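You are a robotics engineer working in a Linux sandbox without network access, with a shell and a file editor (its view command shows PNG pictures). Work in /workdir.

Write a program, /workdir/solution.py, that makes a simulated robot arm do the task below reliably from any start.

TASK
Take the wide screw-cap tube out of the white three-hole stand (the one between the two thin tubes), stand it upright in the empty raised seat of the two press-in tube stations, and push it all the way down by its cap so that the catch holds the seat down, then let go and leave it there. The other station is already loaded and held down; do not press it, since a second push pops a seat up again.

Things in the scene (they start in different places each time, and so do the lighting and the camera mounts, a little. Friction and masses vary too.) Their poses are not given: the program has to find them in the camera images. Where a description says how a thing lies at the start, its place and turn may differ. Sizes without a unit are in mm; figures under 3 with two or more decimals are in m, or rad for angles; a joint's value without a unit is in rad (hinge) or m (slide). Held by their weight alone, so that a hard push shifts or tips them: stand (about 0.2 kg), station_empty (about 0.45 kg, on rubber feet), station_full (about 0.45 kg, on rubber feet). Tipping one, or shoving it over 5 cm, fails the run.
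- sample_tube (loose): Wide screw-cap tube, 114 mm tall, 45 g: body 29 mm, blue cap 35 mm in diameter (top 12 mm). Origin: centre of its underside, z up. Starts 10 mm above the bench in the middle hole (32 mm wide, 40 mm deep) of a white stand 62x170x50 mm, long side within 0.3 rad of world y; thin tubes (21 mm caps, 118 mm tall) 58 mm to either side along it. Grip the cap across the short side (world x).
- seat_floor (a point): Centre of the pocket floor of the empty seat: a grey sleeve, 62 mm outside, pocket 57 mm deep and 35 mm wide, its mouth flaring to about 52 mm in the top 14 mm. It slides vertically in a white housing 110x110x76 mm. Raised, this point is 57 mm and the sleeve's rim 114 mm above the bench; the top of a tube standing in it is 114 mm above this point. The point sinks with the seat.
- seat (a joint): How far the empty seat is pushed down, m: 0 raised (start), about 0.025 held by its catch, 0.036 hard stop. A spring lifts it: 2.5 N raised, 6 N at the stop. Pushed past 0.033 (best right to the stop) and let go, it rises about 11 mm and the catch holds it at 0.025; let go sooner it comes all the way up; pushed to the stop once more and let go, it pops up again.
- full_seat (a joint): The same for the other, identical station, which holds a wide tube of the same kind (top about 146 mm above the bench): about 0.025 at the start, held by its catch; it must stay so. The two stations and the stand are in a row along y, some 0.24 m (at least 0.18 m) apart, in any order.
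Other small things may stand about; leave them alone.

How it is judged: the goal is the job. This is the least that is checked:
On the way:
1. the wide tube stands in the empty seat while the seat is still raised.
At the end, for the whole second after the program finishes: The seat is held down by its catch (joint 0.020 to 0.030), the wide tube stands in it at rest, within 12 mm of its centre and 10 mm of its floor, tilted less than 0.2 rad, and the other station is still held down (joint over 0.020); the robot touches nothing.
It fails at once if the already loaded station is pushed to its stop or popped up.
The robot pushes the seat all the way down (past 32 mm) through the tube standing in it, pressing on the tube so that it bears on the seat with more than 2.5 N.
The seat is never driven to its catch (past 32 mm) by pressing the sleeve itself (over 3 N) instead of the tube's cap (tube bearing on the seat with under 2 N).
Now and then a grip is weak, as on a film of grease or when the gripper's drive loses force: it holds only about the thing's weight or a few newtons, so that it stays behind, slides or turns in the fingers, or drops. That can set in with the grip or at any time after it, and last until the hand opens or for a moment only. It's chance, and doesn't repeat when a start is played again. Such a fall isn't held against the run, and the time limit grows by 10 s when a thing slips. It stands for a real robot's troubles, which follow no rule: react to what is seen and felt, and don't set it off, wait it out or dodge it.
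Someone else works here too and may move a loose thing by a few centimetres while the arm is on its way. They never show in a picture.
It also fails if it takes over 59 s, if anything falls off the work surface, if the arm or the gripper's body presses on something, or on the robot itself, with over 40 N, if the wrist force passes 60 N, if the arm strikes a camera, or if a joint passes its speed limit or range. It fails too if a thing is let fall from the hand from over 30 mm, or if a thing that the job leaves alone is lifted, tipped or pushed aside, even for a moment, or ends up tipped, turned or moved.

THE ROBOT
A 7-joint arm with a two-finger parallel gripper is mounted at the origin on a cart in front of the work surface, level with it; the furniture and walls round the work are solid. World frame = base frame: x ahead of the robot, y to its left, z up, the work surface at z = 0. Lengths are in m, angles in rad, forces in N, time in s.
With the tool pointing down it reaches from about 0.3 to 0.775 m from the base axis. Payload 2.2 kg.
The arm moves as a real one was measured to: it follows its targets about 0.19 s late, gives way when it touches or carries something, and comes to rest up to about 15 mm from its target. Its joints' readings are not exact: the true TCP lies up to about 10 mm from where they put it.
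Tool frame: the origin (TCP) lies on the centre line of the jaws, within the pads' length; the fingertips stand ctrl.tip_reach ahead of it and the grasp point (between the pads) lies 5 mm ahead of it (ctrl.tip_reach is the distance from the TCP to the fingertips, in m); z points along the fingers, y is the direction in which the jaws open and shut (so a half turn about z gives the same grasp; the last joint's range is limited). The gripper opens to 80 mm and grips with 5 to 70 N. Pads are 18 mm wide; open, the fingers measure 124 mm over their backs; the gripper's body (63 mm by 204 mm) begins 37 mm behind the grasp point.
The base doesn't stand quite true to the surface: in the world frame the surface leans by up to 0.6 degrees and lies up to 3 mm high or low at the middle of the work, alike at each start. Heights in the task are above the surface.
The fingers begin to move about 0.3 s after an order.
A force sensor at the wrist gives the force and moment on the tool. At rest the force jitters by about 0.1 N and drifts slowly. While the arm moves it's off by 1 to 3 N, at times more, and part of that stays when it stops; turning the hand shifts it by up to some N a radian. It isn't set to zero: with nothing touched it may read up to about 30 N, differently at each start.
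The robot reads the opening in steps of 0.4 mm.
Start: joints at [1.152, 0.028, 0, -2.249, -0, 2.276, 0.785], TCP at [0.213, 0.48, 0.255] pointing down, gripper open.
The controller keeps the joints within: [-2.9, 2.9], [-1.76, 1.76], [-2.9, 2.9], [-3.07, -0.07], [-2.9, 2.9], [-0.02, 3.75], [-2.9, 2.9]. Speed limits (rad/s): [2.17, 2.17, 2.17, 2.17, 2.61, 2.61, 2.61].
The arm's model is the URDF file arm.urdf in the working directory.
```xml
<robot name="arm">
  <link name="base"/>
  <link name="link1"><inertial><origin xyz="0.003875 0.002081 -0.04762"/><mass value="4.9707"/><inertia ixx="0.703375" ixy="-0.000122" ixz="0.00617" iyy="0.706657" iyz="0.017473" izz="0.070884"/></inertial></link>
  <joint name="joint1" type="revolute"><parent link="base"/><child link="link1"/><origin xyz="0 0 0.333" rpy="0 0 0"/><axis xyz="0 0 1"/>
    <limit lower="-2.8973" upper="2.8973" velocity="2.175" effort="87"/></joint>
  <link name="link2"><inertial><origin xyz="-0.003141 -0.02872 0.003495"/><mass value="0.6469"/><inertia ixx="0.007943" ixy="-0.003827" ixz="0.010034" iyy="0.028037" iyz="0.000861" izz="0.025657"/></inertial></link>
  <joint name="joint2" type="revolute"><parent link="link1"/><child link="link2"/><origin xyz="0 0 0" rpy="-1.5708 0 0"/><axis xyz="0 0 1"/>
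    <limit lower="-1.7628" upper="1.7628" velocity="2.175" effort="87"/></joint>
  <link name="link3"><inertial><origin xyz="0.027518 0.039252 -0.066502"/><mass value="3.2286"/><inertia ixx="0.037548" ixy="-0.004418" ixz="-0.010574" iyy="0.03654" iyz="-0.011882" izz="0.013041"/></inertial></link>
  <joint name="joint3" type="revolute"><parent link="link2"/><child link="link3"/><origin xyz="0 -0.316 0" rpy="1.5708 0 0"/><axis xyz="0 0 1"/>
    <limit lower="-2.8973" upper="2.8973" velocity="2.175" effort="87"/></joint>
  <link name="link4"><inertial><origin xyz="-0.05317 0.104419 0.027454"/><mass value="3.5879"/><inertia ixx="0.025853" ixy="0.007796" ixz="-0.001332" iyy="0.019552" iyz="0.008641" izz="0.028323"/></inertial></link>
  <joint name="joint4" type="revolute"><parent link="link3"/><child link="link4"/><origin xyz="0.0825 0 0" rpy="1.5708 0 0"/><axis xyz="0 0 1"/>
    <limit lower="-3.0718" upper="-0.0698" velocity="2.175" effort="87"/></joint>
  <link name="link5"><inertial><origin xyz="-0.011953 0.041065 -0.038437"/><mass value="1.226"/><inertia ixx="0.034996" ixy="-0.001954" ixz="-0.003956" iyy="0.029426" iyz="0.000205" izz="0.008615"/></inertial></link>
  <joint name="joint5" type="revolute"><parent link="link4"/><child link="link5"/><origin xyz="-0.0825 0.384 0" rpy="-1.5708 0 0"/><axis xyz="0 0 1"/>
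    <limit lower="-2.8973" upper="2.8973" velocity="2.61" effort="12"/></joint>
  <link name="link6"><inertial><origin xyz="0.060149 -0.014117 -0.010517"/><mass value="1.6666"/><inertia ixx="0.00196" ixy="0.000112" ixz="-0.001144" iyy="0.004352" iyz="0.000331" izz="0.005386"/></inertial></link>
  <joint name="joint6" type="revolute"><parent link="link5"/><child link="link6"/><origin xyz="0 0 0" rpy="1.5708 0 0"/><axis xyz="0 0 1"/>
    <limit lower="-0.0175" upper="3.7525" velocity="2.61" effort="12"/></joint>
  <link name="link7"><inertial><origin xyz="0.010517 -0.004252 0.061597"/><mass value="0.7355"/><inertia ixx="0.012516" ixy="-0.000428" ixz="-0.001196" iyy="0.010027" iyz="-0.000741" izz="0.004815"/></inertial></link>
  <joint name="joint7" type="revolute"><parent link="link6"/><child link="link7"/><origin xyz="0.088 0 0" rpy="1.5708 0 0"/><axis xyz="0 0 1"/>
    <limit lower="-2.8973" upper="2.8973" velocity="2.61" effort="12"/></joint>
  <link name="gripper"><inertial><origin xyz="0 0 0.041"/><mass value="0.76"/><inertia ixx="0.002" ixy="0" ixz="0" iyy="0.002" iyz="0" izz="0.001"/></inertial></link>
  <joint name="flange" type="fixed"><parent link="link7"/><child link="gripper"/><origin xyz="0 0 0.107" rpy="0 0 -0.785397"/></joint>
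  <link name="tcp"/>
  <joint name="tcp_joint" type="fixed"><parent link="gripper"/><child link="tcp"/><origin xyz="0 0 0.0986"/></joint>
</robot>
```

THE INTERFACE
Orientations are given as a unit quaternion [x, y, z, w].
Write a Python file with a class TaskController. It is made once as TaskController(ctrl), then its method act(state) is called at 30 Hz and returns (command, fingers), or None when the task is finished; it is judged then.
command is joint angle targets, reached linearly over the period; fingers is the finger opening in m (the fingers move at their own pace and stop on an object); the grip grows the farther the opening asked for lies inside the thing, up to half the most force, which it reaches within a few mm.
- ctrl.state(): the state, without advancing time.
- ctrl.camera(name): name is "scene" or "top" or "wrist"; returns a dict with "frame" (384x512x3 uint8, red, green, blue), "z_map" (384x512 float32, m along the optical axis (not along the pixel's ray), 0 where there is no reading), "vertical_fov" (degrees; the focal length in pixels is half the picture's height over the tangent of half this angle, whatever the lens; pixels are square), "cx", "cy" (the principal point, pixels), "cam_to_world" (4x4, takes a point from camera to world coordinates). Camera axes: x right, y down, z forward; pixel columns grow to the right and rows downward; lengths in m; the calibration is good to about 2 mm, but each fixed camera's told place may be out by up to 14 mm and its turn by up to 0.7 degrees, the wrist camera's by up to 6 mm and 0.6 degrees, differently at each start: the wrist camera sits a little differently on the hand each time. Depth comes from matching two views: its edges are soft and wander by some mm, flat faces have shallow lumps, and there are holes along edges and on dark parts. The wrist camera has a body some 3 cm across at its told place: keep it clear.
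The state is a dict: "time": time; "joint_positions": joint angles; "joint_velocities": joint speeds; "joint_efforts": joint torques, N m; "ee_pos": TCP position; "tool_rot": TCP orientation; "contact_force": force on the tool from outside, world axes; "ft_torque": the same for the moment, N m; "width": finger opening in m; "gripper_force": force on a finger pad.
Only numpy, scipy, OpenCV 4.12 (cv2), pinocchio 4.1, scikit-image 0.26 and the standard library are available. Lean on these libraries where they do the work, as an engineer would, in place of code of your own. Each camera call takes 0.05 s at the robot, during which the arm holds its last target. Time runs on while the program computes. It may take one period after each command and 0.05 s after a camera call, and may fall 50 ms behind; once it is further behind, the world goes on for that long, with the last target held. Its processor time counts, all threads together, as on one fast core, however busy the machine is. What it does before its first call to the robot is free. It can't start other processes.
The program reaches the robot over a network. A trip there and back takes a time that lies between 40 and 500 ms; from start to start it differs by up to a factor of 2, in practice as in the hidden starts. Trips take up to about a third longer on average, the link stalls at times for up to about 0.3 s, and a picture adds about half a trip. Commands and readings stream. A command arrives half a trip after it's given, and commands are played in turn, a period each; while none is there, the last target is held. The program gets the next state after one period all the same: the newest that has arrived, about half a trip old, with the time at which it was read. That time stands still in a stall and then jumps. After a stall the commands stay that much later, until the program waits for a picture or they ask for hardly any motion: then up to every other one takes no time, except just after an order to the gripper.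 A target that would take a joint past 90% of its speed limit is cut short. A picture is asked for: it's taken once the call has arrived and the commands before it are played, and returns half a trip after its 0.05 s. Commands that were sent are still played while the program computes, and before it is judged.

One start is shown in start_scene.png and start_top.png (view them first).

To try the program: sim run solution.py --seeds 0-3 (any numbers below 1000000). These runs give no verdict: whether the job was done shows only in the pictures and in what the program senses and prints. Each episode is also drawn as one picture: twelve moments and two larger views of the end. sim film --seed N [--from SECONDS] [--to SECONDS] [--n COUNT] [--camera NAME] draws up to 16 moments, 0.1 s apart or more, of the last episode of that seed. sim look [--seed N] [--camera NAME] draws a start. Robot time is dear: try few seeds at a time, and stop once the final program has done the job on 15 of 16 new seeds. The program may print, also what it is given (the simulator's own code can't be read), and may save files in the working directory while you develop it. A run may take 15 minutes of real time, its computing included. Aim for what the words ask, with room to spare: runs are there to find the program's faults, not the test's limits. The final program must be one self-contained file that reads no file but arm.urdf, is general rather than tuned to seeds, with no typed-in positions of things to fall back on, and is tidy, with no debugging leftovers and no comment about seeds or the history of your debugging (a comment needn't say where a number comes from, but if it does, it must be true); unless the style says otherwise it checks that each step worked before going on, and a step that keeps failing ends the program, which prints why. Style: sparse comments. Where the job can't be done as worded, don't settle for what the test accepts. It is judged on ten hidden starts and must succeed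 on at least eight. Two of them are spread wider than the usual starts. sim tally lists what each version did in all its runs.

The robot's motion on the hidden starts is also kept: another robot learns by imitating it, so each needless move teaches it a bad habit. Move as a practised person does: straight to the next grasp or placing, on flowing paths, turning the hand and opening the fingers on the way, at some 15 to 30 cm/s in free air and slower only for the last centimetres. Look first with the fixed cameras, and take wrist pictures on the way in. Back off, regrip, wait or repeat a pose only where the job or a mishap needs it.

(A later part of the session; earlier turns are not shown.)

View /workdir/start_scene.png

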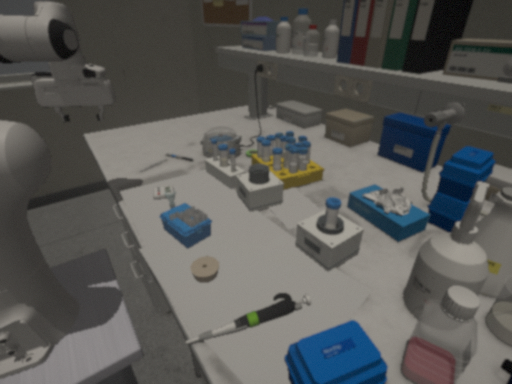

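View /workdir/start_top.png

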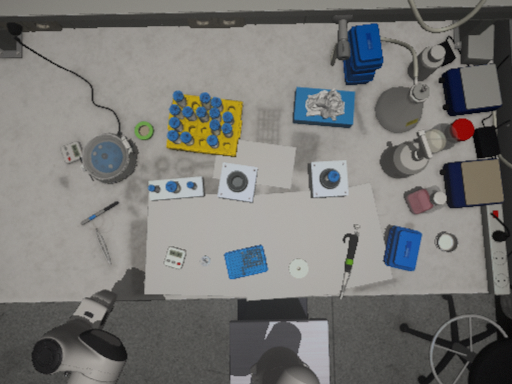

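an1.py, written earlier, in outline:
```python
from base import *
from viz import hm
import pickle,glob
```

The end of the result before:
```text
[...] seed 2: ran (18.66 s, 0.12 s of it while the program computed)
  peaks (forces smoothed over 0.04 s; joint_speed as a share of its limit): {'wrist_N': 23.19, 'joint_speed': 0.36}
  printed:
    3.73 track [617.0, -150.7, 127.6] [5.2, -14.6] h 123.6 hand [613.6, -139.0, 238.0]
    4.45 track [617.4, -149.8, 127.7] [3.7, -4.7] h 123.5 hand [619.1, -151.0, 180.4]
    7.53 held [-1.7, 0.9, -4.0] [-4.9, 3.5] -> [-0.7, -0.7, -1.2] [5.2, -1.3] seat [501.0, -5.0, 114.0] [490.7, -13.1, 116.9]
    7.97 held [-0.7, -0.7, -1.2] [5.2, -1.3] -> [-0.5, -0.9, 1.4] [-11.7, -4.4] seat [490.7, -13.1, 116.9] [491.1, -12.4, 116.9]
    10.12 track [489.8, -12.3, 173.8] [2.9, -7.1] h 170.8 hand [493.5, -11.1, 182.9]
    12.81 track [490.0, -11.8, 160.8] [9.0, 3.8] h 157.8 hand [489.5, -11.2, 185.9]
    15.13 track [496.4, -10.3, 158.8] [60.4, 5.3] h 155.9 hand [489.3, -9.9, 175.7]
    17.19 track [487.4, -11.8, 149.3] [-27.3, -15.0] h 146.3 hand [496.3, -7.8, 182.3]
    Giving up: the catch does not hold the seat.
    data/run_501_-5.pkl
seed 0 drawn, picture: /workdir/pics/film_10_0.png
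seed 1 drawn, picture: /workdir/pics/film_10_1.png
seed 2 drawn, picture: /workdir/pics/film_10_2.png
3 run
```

```bash
cd /workdir; cat > pl.py <<'E'
from an1 import *
import sys
f=sys.argv[1];log,pics=pickle.load(open(f,'rb'))
P=np.array([l[0]['ee_pos'] for l in log]);C=np.array([arm.fk(l[1])[0] for l in log])
Rr=np.array([pin.log3(arm.fk(l[0]['joint_positions'])[1]@arm.fk(l[1])[1].T) for l in log])
V=np.array([np.linalg.norm(arm.jac(l[0]['joint_positions'])[:3]@l[0]['joint_velocities']) for l in log])
plot([('z',np.c_[P[:,2],C[:,2]]*1e3),('pos err',np.clip((P-C)*1e3,-12,12)),('trim',[l[4]*1e3 for l in log]),('rot err',np.clip(Rr*1e3,-40,40)),('F',[np.r_[l[5],l[6]] for l in log]),('w,gf,v',[(l[0]['width']*1e3,l[2]*1e3,l[0]['gripper_force'],v*100) for l,v in zip(log,V)])],'m.png',H=220)
ims=[p[2]['frame'][...,::-1] for p in pics[2:]];ims+=[ims[0]*0]*(-len(ims)%4)
cv2.imwrite('m2.png',cv2.resize(np.vstack([np.hstack(ims[i:i+4]) for i in range(0,len(ims),4)]),None,fx=.8,fy=.8))
print([p[1] for p in pics])
E
python3 pl.py data/run_552_324.pkl; cp m.png a.png; cp m2.png a2.png; python3 pl.py data/run_501_-5.pkl
```

View /workdir/a.png

View /workdir/a2.png

View /workdir/m.png

View /workdir/pics/film_10_1.png

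```text
[0, 0, 61, 76, 163, 172, 227]
[0, 0, 90, 103, 186, 191, 245, 318, 379, 431]
```

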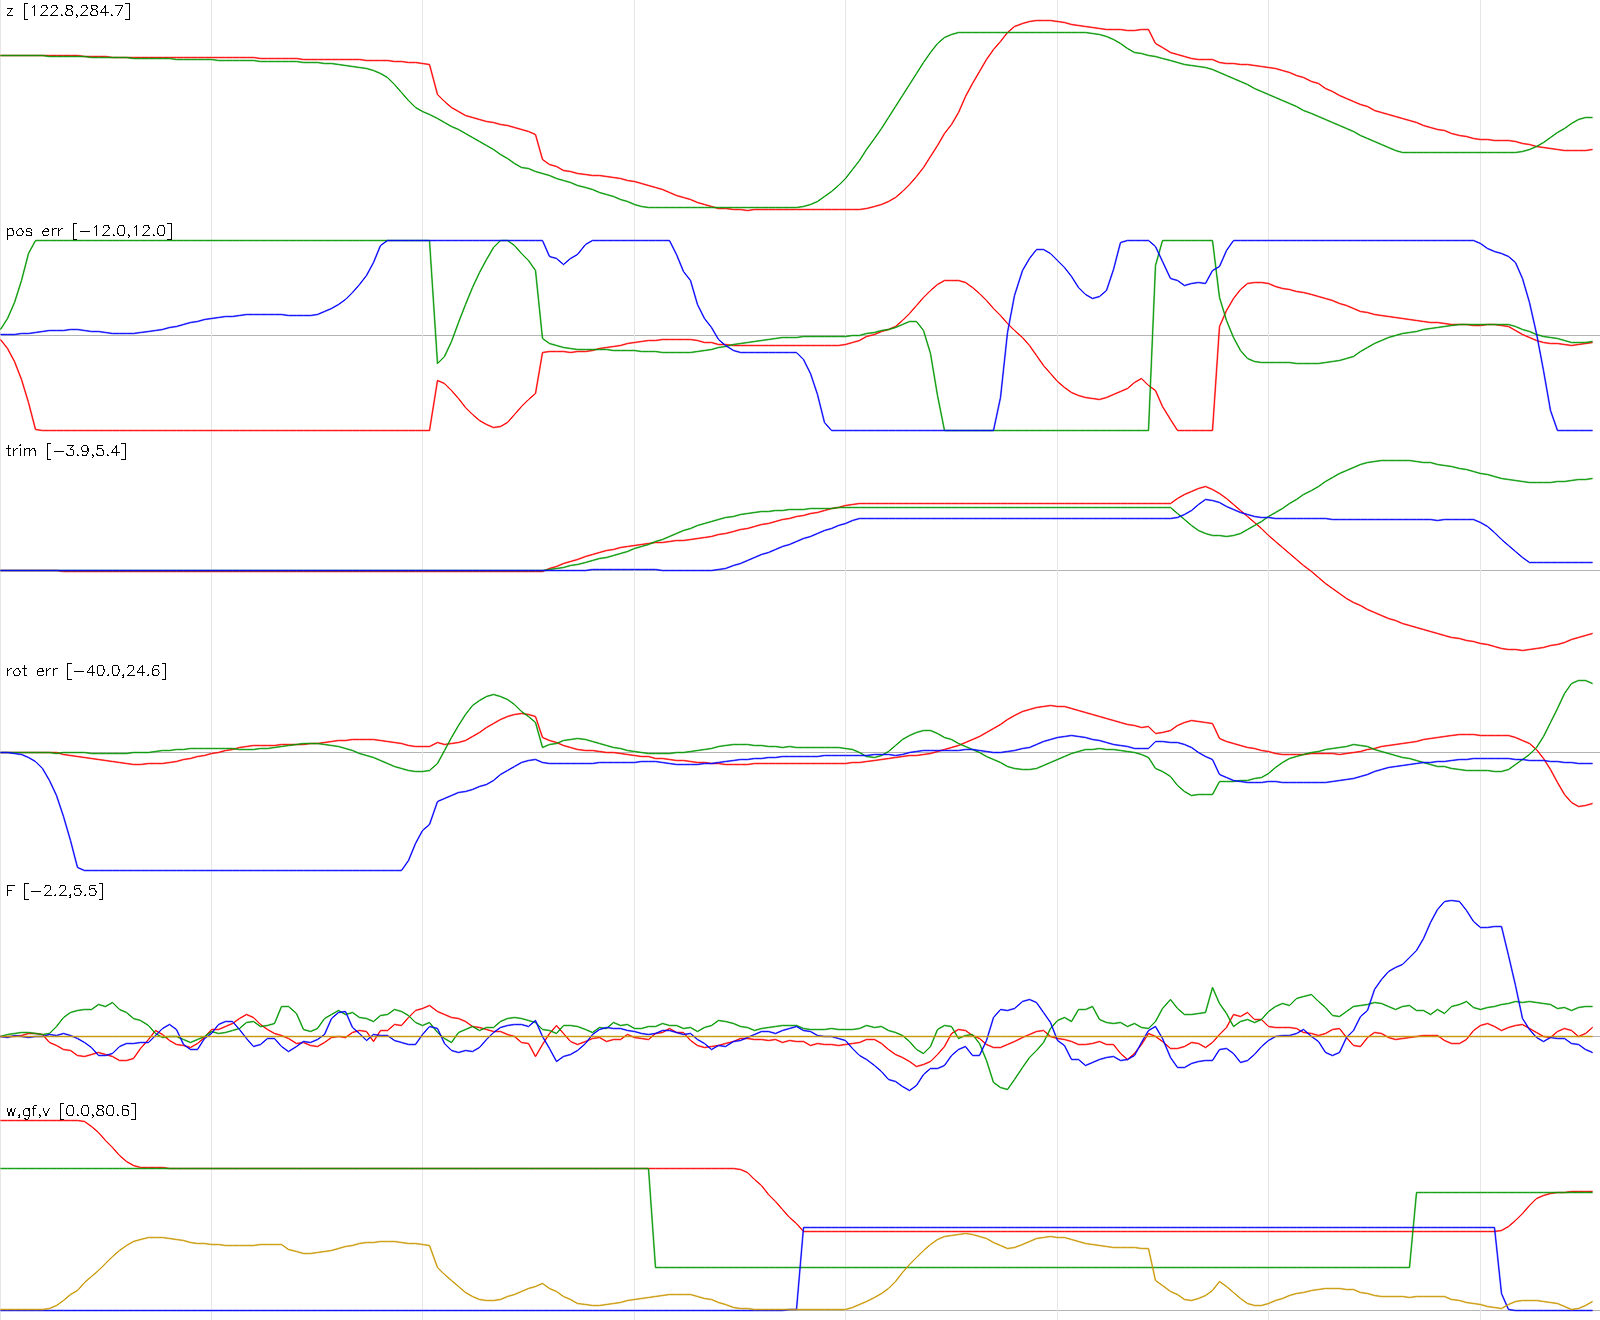

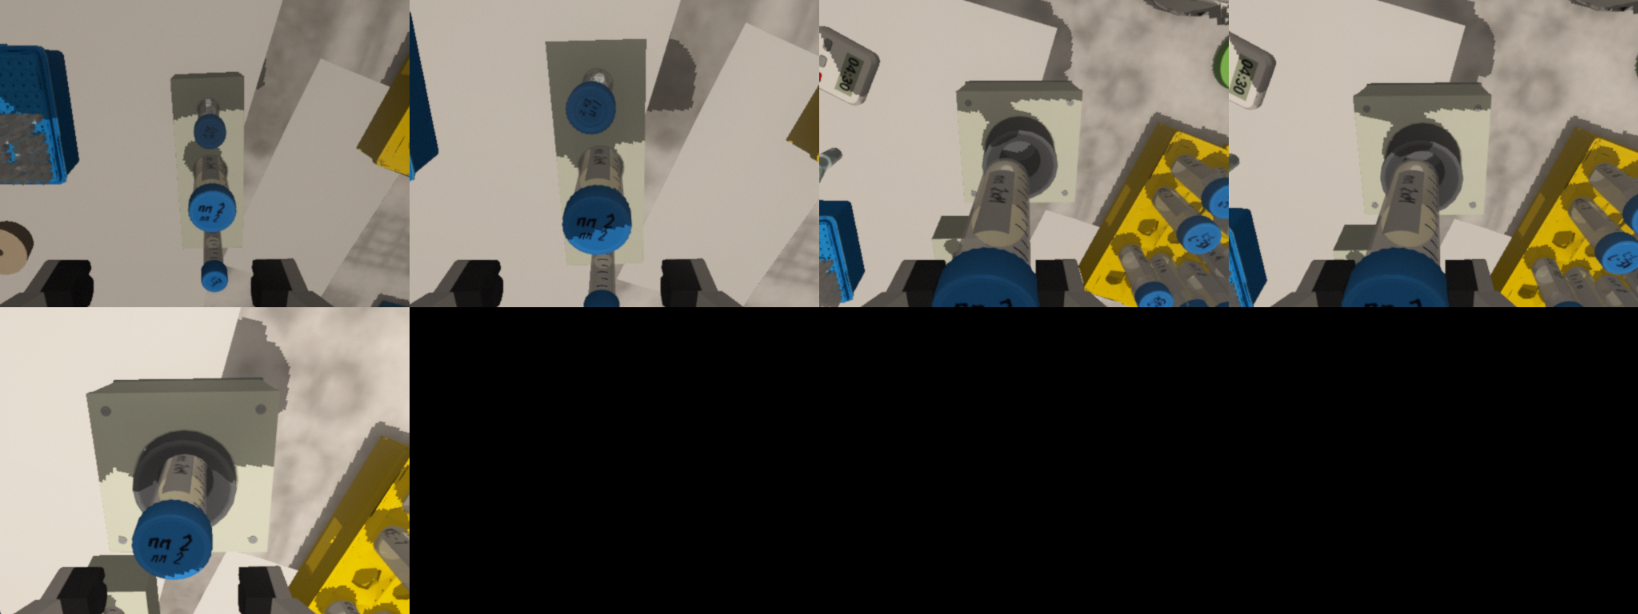

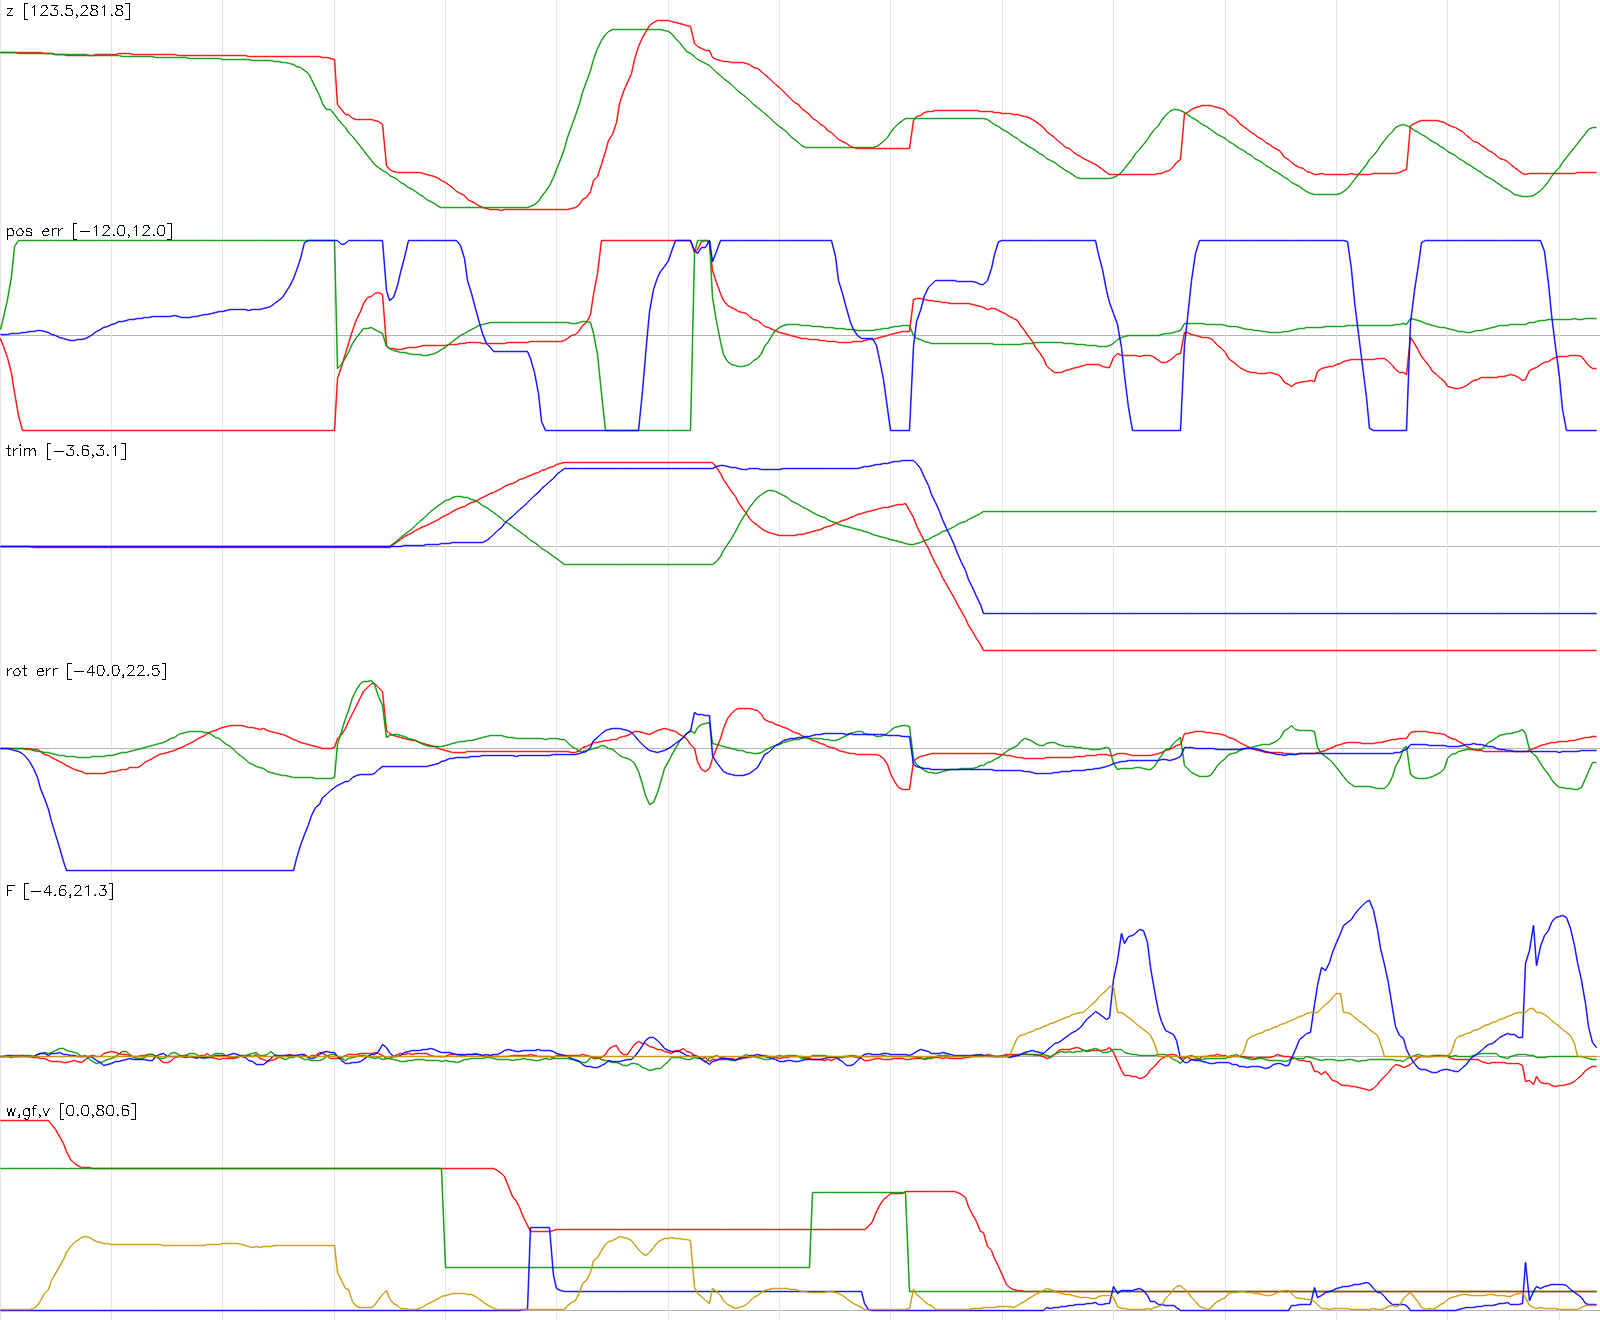

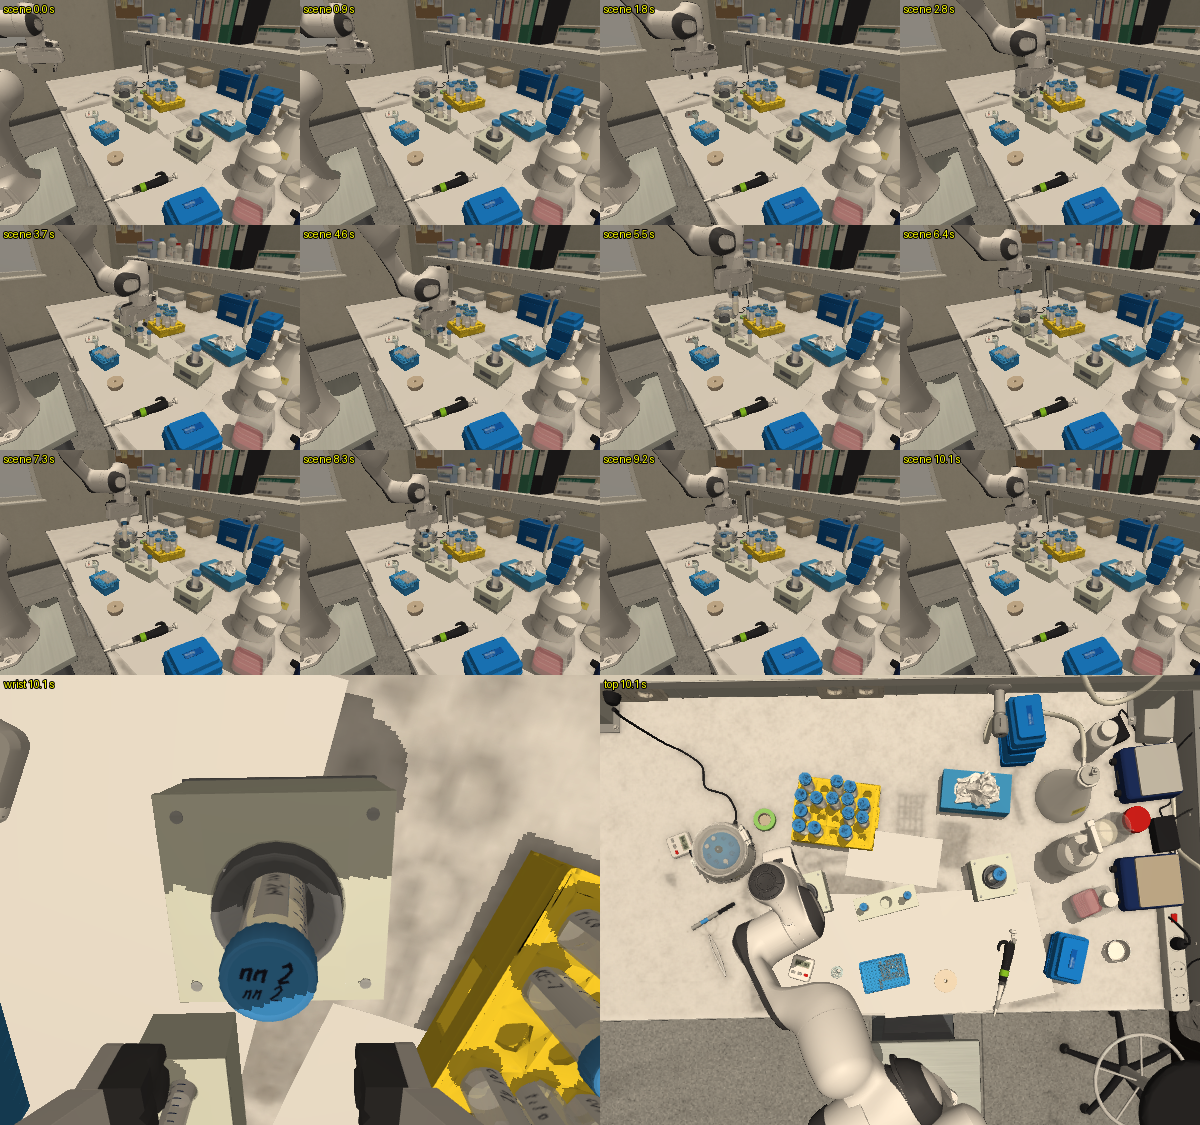

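```bash
cd /workdir; sim film --seed 2 --from 11.6 --to 13.4 --n 16 --camera wrist; python3 -c "
from an1 import *
log,pics=pickle.load(open('data/run_501_-5.pkl','rb'))
for l in log[280:431]: print(round(l[0]['time'],2),l[0]['ee_pos']*1e3,arm.fk(l[1])[0]*1e3,l[0]['contact_force']-log[260][0]['contact_force'],round(l[6],1))
" | awk 'NR<45 || NR%3==0'; ls -t pics | head -1
```

View /workdir/m2.png

```text
picture: /workdir/pics/part_0_2.png
11.29 [487.5 -13.2 194.7] [489.8 -12.3 170.9] [-0.3  0.4  0.7] 3.8
11.32 [486.8 -13.2 192.2] [489.8 -12.3 168.9] [-0.5 -0.1  0.5] 4.0
11.36 [486.  -13.2 189.3] [489.8 -12.3 166.8] [-0.7 -0.3  2. ] 4.2
11.39 [485.4 -13.2 186.5] [489.8 -12.3 164.8] [ 0.  -0.   1.7] 4.4
11.43 [485.1 -13.2 183.7] [489.8 -12.3 162.8] [0.7 0.7 2.2] 4.6
11.47 [485.  -13.3 180.4] [489.8 -12.3 160.8] [1.  0.5 2.4] 4.8
11.49 [485.1 -13.2 178.6] [489.8 -12.3 158.8] [0.6 0.4 2.5] 5.0
11.53 [485.3 -13.3 175.7] [489.8 -12.3 156.8] [0.8 0.5 3.2] 5.2
11.55 [485.4 -13.3 174.7] [489.8 -12.3 154.8] [0.8 0.6 3.8] 5.4
11.58 [485.5 -13.4 172.6] [489.8 -12.3 152.8] [1.  0.3 3.3] 5.6
11.62 [485.7 -13.4 170.2] [489.8 -12.3 151. ] [1.1 0.7 4.1] 5.9
11.66 [485.8 -13.5 168.3] [489.8 -12.3 149.8] [0.5 0.7 4.8] 6.0
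11.69 [485.9 -13.5 166.5] [489.8 -12.3 149.4] [0.4 0.5 5.1] 6.0
11.72 [486.  -13.6 164.8] [489.8 -12.3 149.4] [0.6 0.8 6. ] 6.5
11.76 [486.  -13.6 163. ] [489.8 -12.3 149.4] [0.7 1.2 6.2] 7.0
11.78 [486.1 -13.6 161.8] [489.8 -12.3 149.4] [0.5 0.8 6.7] 7.5
11.82 [486.1 -13.7 159.6] [489.8 -12.3 149.4] [0.5 0.3 5.1] 8.0
11.86 [485.8 -13.7 157.7] [489.8 -12.3 149.4] [0.9 0.4 4.9] 8.5
11.9 [485.7 -13.7 155. ] [489.8 -12.3 149.4] [0.9 0.5 5.7] 9.0
11.93 [485.7 -13.6 153.5] [489.8 -12.3 149.4] [1.1 0.5 5.7] 9.5
11.96 [486.9 -13.3 153. ] [489.8 -12.3 150.3] [-1.2  1.3 20.6] 9.5
12.0 [487.5 -12.9 153.4] [489.8 -12.3 152.1] [-2.6  0.7 13.6] 6.0
12.03 [487.2 -12.6 153.2] [489.8 -12.3 154.8] [-2.8  0.4 16.5] 5.9
12.05 [487.2 -12.5 153.2] [489.8 -12.3 158.3] [-2.9  0.3 16.5] 5.7
12.09 [487.2 -12.3 153.2] [489.8 -12.3 162.3] [-2.8  0.1 16.7] 5.3
12.13 [487.2 -12.3 153.2] [489.8 -12.3 166.3] [-3.  -0.  16.8] 4.9
12.16 [487.2 -12.3 153.1] [489.8 -12.3 170.3] [-3.1  0.1 17.4] 4.5
12.2 [487.1 -12.3 153.1] [489.8 -12.3 174.3] [-3.4  0.  18.3] 4.1
12.23 [487.2 -12.3 153.2] [489.8 -12.3 178.3] [-2.6 -0.1 16.3] 3.6
12.25 [487.2 -12.3 153.4] [489.8 -12.3 182.3] [-2.1  0.1 12.6] 3.2
12.28 [487.2 -12.3 153.5] [489.8 -12.3 186.3] [-1.4 -0.1  7.9] 2.8
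12.32 [487.  -12.3 153.5] [489.8 -12.3 190.3] [-1.1  0.1  6.8] 1.7
12.36 [486.6 -12.3 153.6] [489.8 -12.3 194.3] [-0.3  0.3  4.1] 0.0
12.38 [486.3 -12.2 153.9] [489.8 -12.3 198.3] [-0.2  0.1  3.7] 0.0
12.43 [486.3 -12.1 155.5] [489.8 -12.3 202.3] [-0.  -0.1  3.4] 0.0
12.46 [486.5 -12.1 156.8] [489.8 -12.3 205.3] [ 0.4 -0.4  3.1] 0.0
12.5 [487.  -11.9 159.9] [489.8 -12.3 207.3] [-0.3 -1.2  2.9] 0.0
12.53 [487.3 -11.8 163.1] [489.8 -12.3 207.4] [-0.3 -0.4  0.9] 0.0
12.56 [487.5 -11.7 165.6] [489.8 -12.2 206.5] [ 0.1 -0.  -0.1] 0.0
12.86 [490.1 -10.8 203.5] [489.8 -12.2 204.8] [0.2 0.8 1.2] 0.0
12.88 [490.  -10.8 204.9] [489.8 -12.2 202.8] [-0.4  0.7  1.1] 0.0
12.92 [489.8 -10.7 207.6] [489.8 -12.2 200.8] [-0.6  0.3  1. ] 0.0
12.95 [489.7 -10.7 209.1] [489.8 -12.1 198.8] [ 0.1 -0.2  1. ] 0.0
12.99 [489.6 -10.7 210.1] [489.8 -12.1 196.8] [0.  0.  0.9] 0.0
13.01 [489.6 -10.6 210.3] [489.9 -12.1 194.8] [-0.   0.4  0.5] 0.0
13.12 [489.2 -10.6 209.7] [489.9 -12.  188.7] [0.2 0.2 0.6] 0.0
13.2 [487.8 -10.7 206.7] [489.9 -11.9 182.7] [0.1 0.1 0.4] 0.0
13.32 [486.2 -10.9 199.1] [489.9 -11.9 176.7] [0.2 0.5 0.3] 0.0
13.43 [485.4 -11.1 190.8] [490.  -11.9 170.7] [-0.2 -0.   0.1] 2.2
13.53 [485.1 -11.3 183.6] [490.  -11.8 164.7] [0.2 0.3 0. ] 3.1
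13.62 [485.2 -11.5 177.7] [490.  -11.8 158.7] [ 0.2 -0.2  0.6] 3.7
13.7 [484.7 -11.5 172. ] [490.  -11.8 152.7] [-0.1 -0.4  0.3] 4.3
13.81 [483.5 -11.3 163.3] [490.  -11.8 146.7] [-0.6  0.2  3.4] 4.9
13.9 [484.1 -11.  158.2] [490.  -11.8 140.7] [-0.3  0.3  4.7] 5.6
14.01 [484.1 -10.9 153.2] [490.  -11.8 136.6] [-4.6 -0.4 16. ] 6.0
14.12 [485.8 -10.8 153.5] [490.  -11.8 136.4] [-3.1  0.  14.7] 7.0
14.22 [486.2 -10.7 153.5] [490.  -11.8 136.4] [-3.8 -0.2 18.6] 8.5
14.32 [486.8 -10.7 153.5] [489.9 -11.8 141.8] [-3.9  0.2 20. ] 5.9
14.43 [486.9 -10.7 153.5] [490.  -11.8 153.3] [-4.2 -0.1 22.2] 4.9
14.53 [486.9 -10.6 153.5] [490.  -11.8 165.3] [-4.5  0.1 22.8] 3.6
14.61 [487.  -10.6 153.8] [490.  -11.8 177.3] [-2.8  0.  15. ] 1.8
14.72 [486.1 -10.6 154.1] [490.  -11.8 189.3] [-0.7  0.1  4.7] 0.0
14.82 [485.2 -10.4 156.2] [490.  -11.8 194.4] [-1.5 -0.3  3.4] 0.0
15.19 [490.4  -9.5 195.6] [491.5 -11.5 190. ] [-0.2  0.5  0.8] 0.0
15.29 [490.1  -9.5 198.1] [493.5 -11.  184.4] [-0.2  0.   0.8] 0.0
15.4 [489.8  -9.5 197.7] [494.8 -10.7 178.6] [0.  0.2 0.9] 0.0
15.5 [489.2  -9.7 194.8] [495.7 -10.5 172.6] [-0.5  0.5  0.8] 0.0
15.58 [489.4  -9.9 190.4] [496.1 -10.4 166.6] [-0.2  0.2  0.5] 2.7
15.7 [490.3  -9.9 183. ] [496.3 -10.3 160.6] [-0.5  0.2  2.7] 3.3
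15.79 [491.   -9.7 177.5] [496.4 -10.3 154.6] [-1.   0.3  3.9] 3.9
15.88 [491.   -9.3 171.6] [496.4 -10.3 148.6] [-0.9  0.4  4.6] 4.5
15.97 [491.2  -9.1 165.9] [496.4 -10.3 142.6] [-1.   0.   5.5] 5.2
16.09 [491.2  -9.  159. ] [496.4 -10.3 136.7] [-1.1  0.7  5.1] 5.8
16.19 [490.7  -8.9 152.9] [496.4 -10.3 134.4] [-7.7  0.6 35.6] 6.0
16.27 [492.2  -8.6 153.7] [496.4 -10.3 137.1] [-4.4 -0.3 19.1] 6.0
16.39 [493.1  -8.4 153.8] [496.4 -10.3 147.3] [-4.1 -0.2 21.3] 5.3
16.5 [493.7  -8.3 154. ] [496.4 -10.3 159.3] [-3.8 -0.  22.1] 4.1
16.6 [493.8  -8.3 154.2] [496.4 -10.3 171.3] [-3.5  0.1 17.6] 2.8
16.68 [493.7  -8.3 154.5] [496.4 -10.3 183.3] [-2.3 -0.  10.2] 0.0
16.79 [492.1  -8.2 154.9] [496.4 -10.3 192.3] [-1.3 -0.2  3.7] 0.0
part_0_2.png
```

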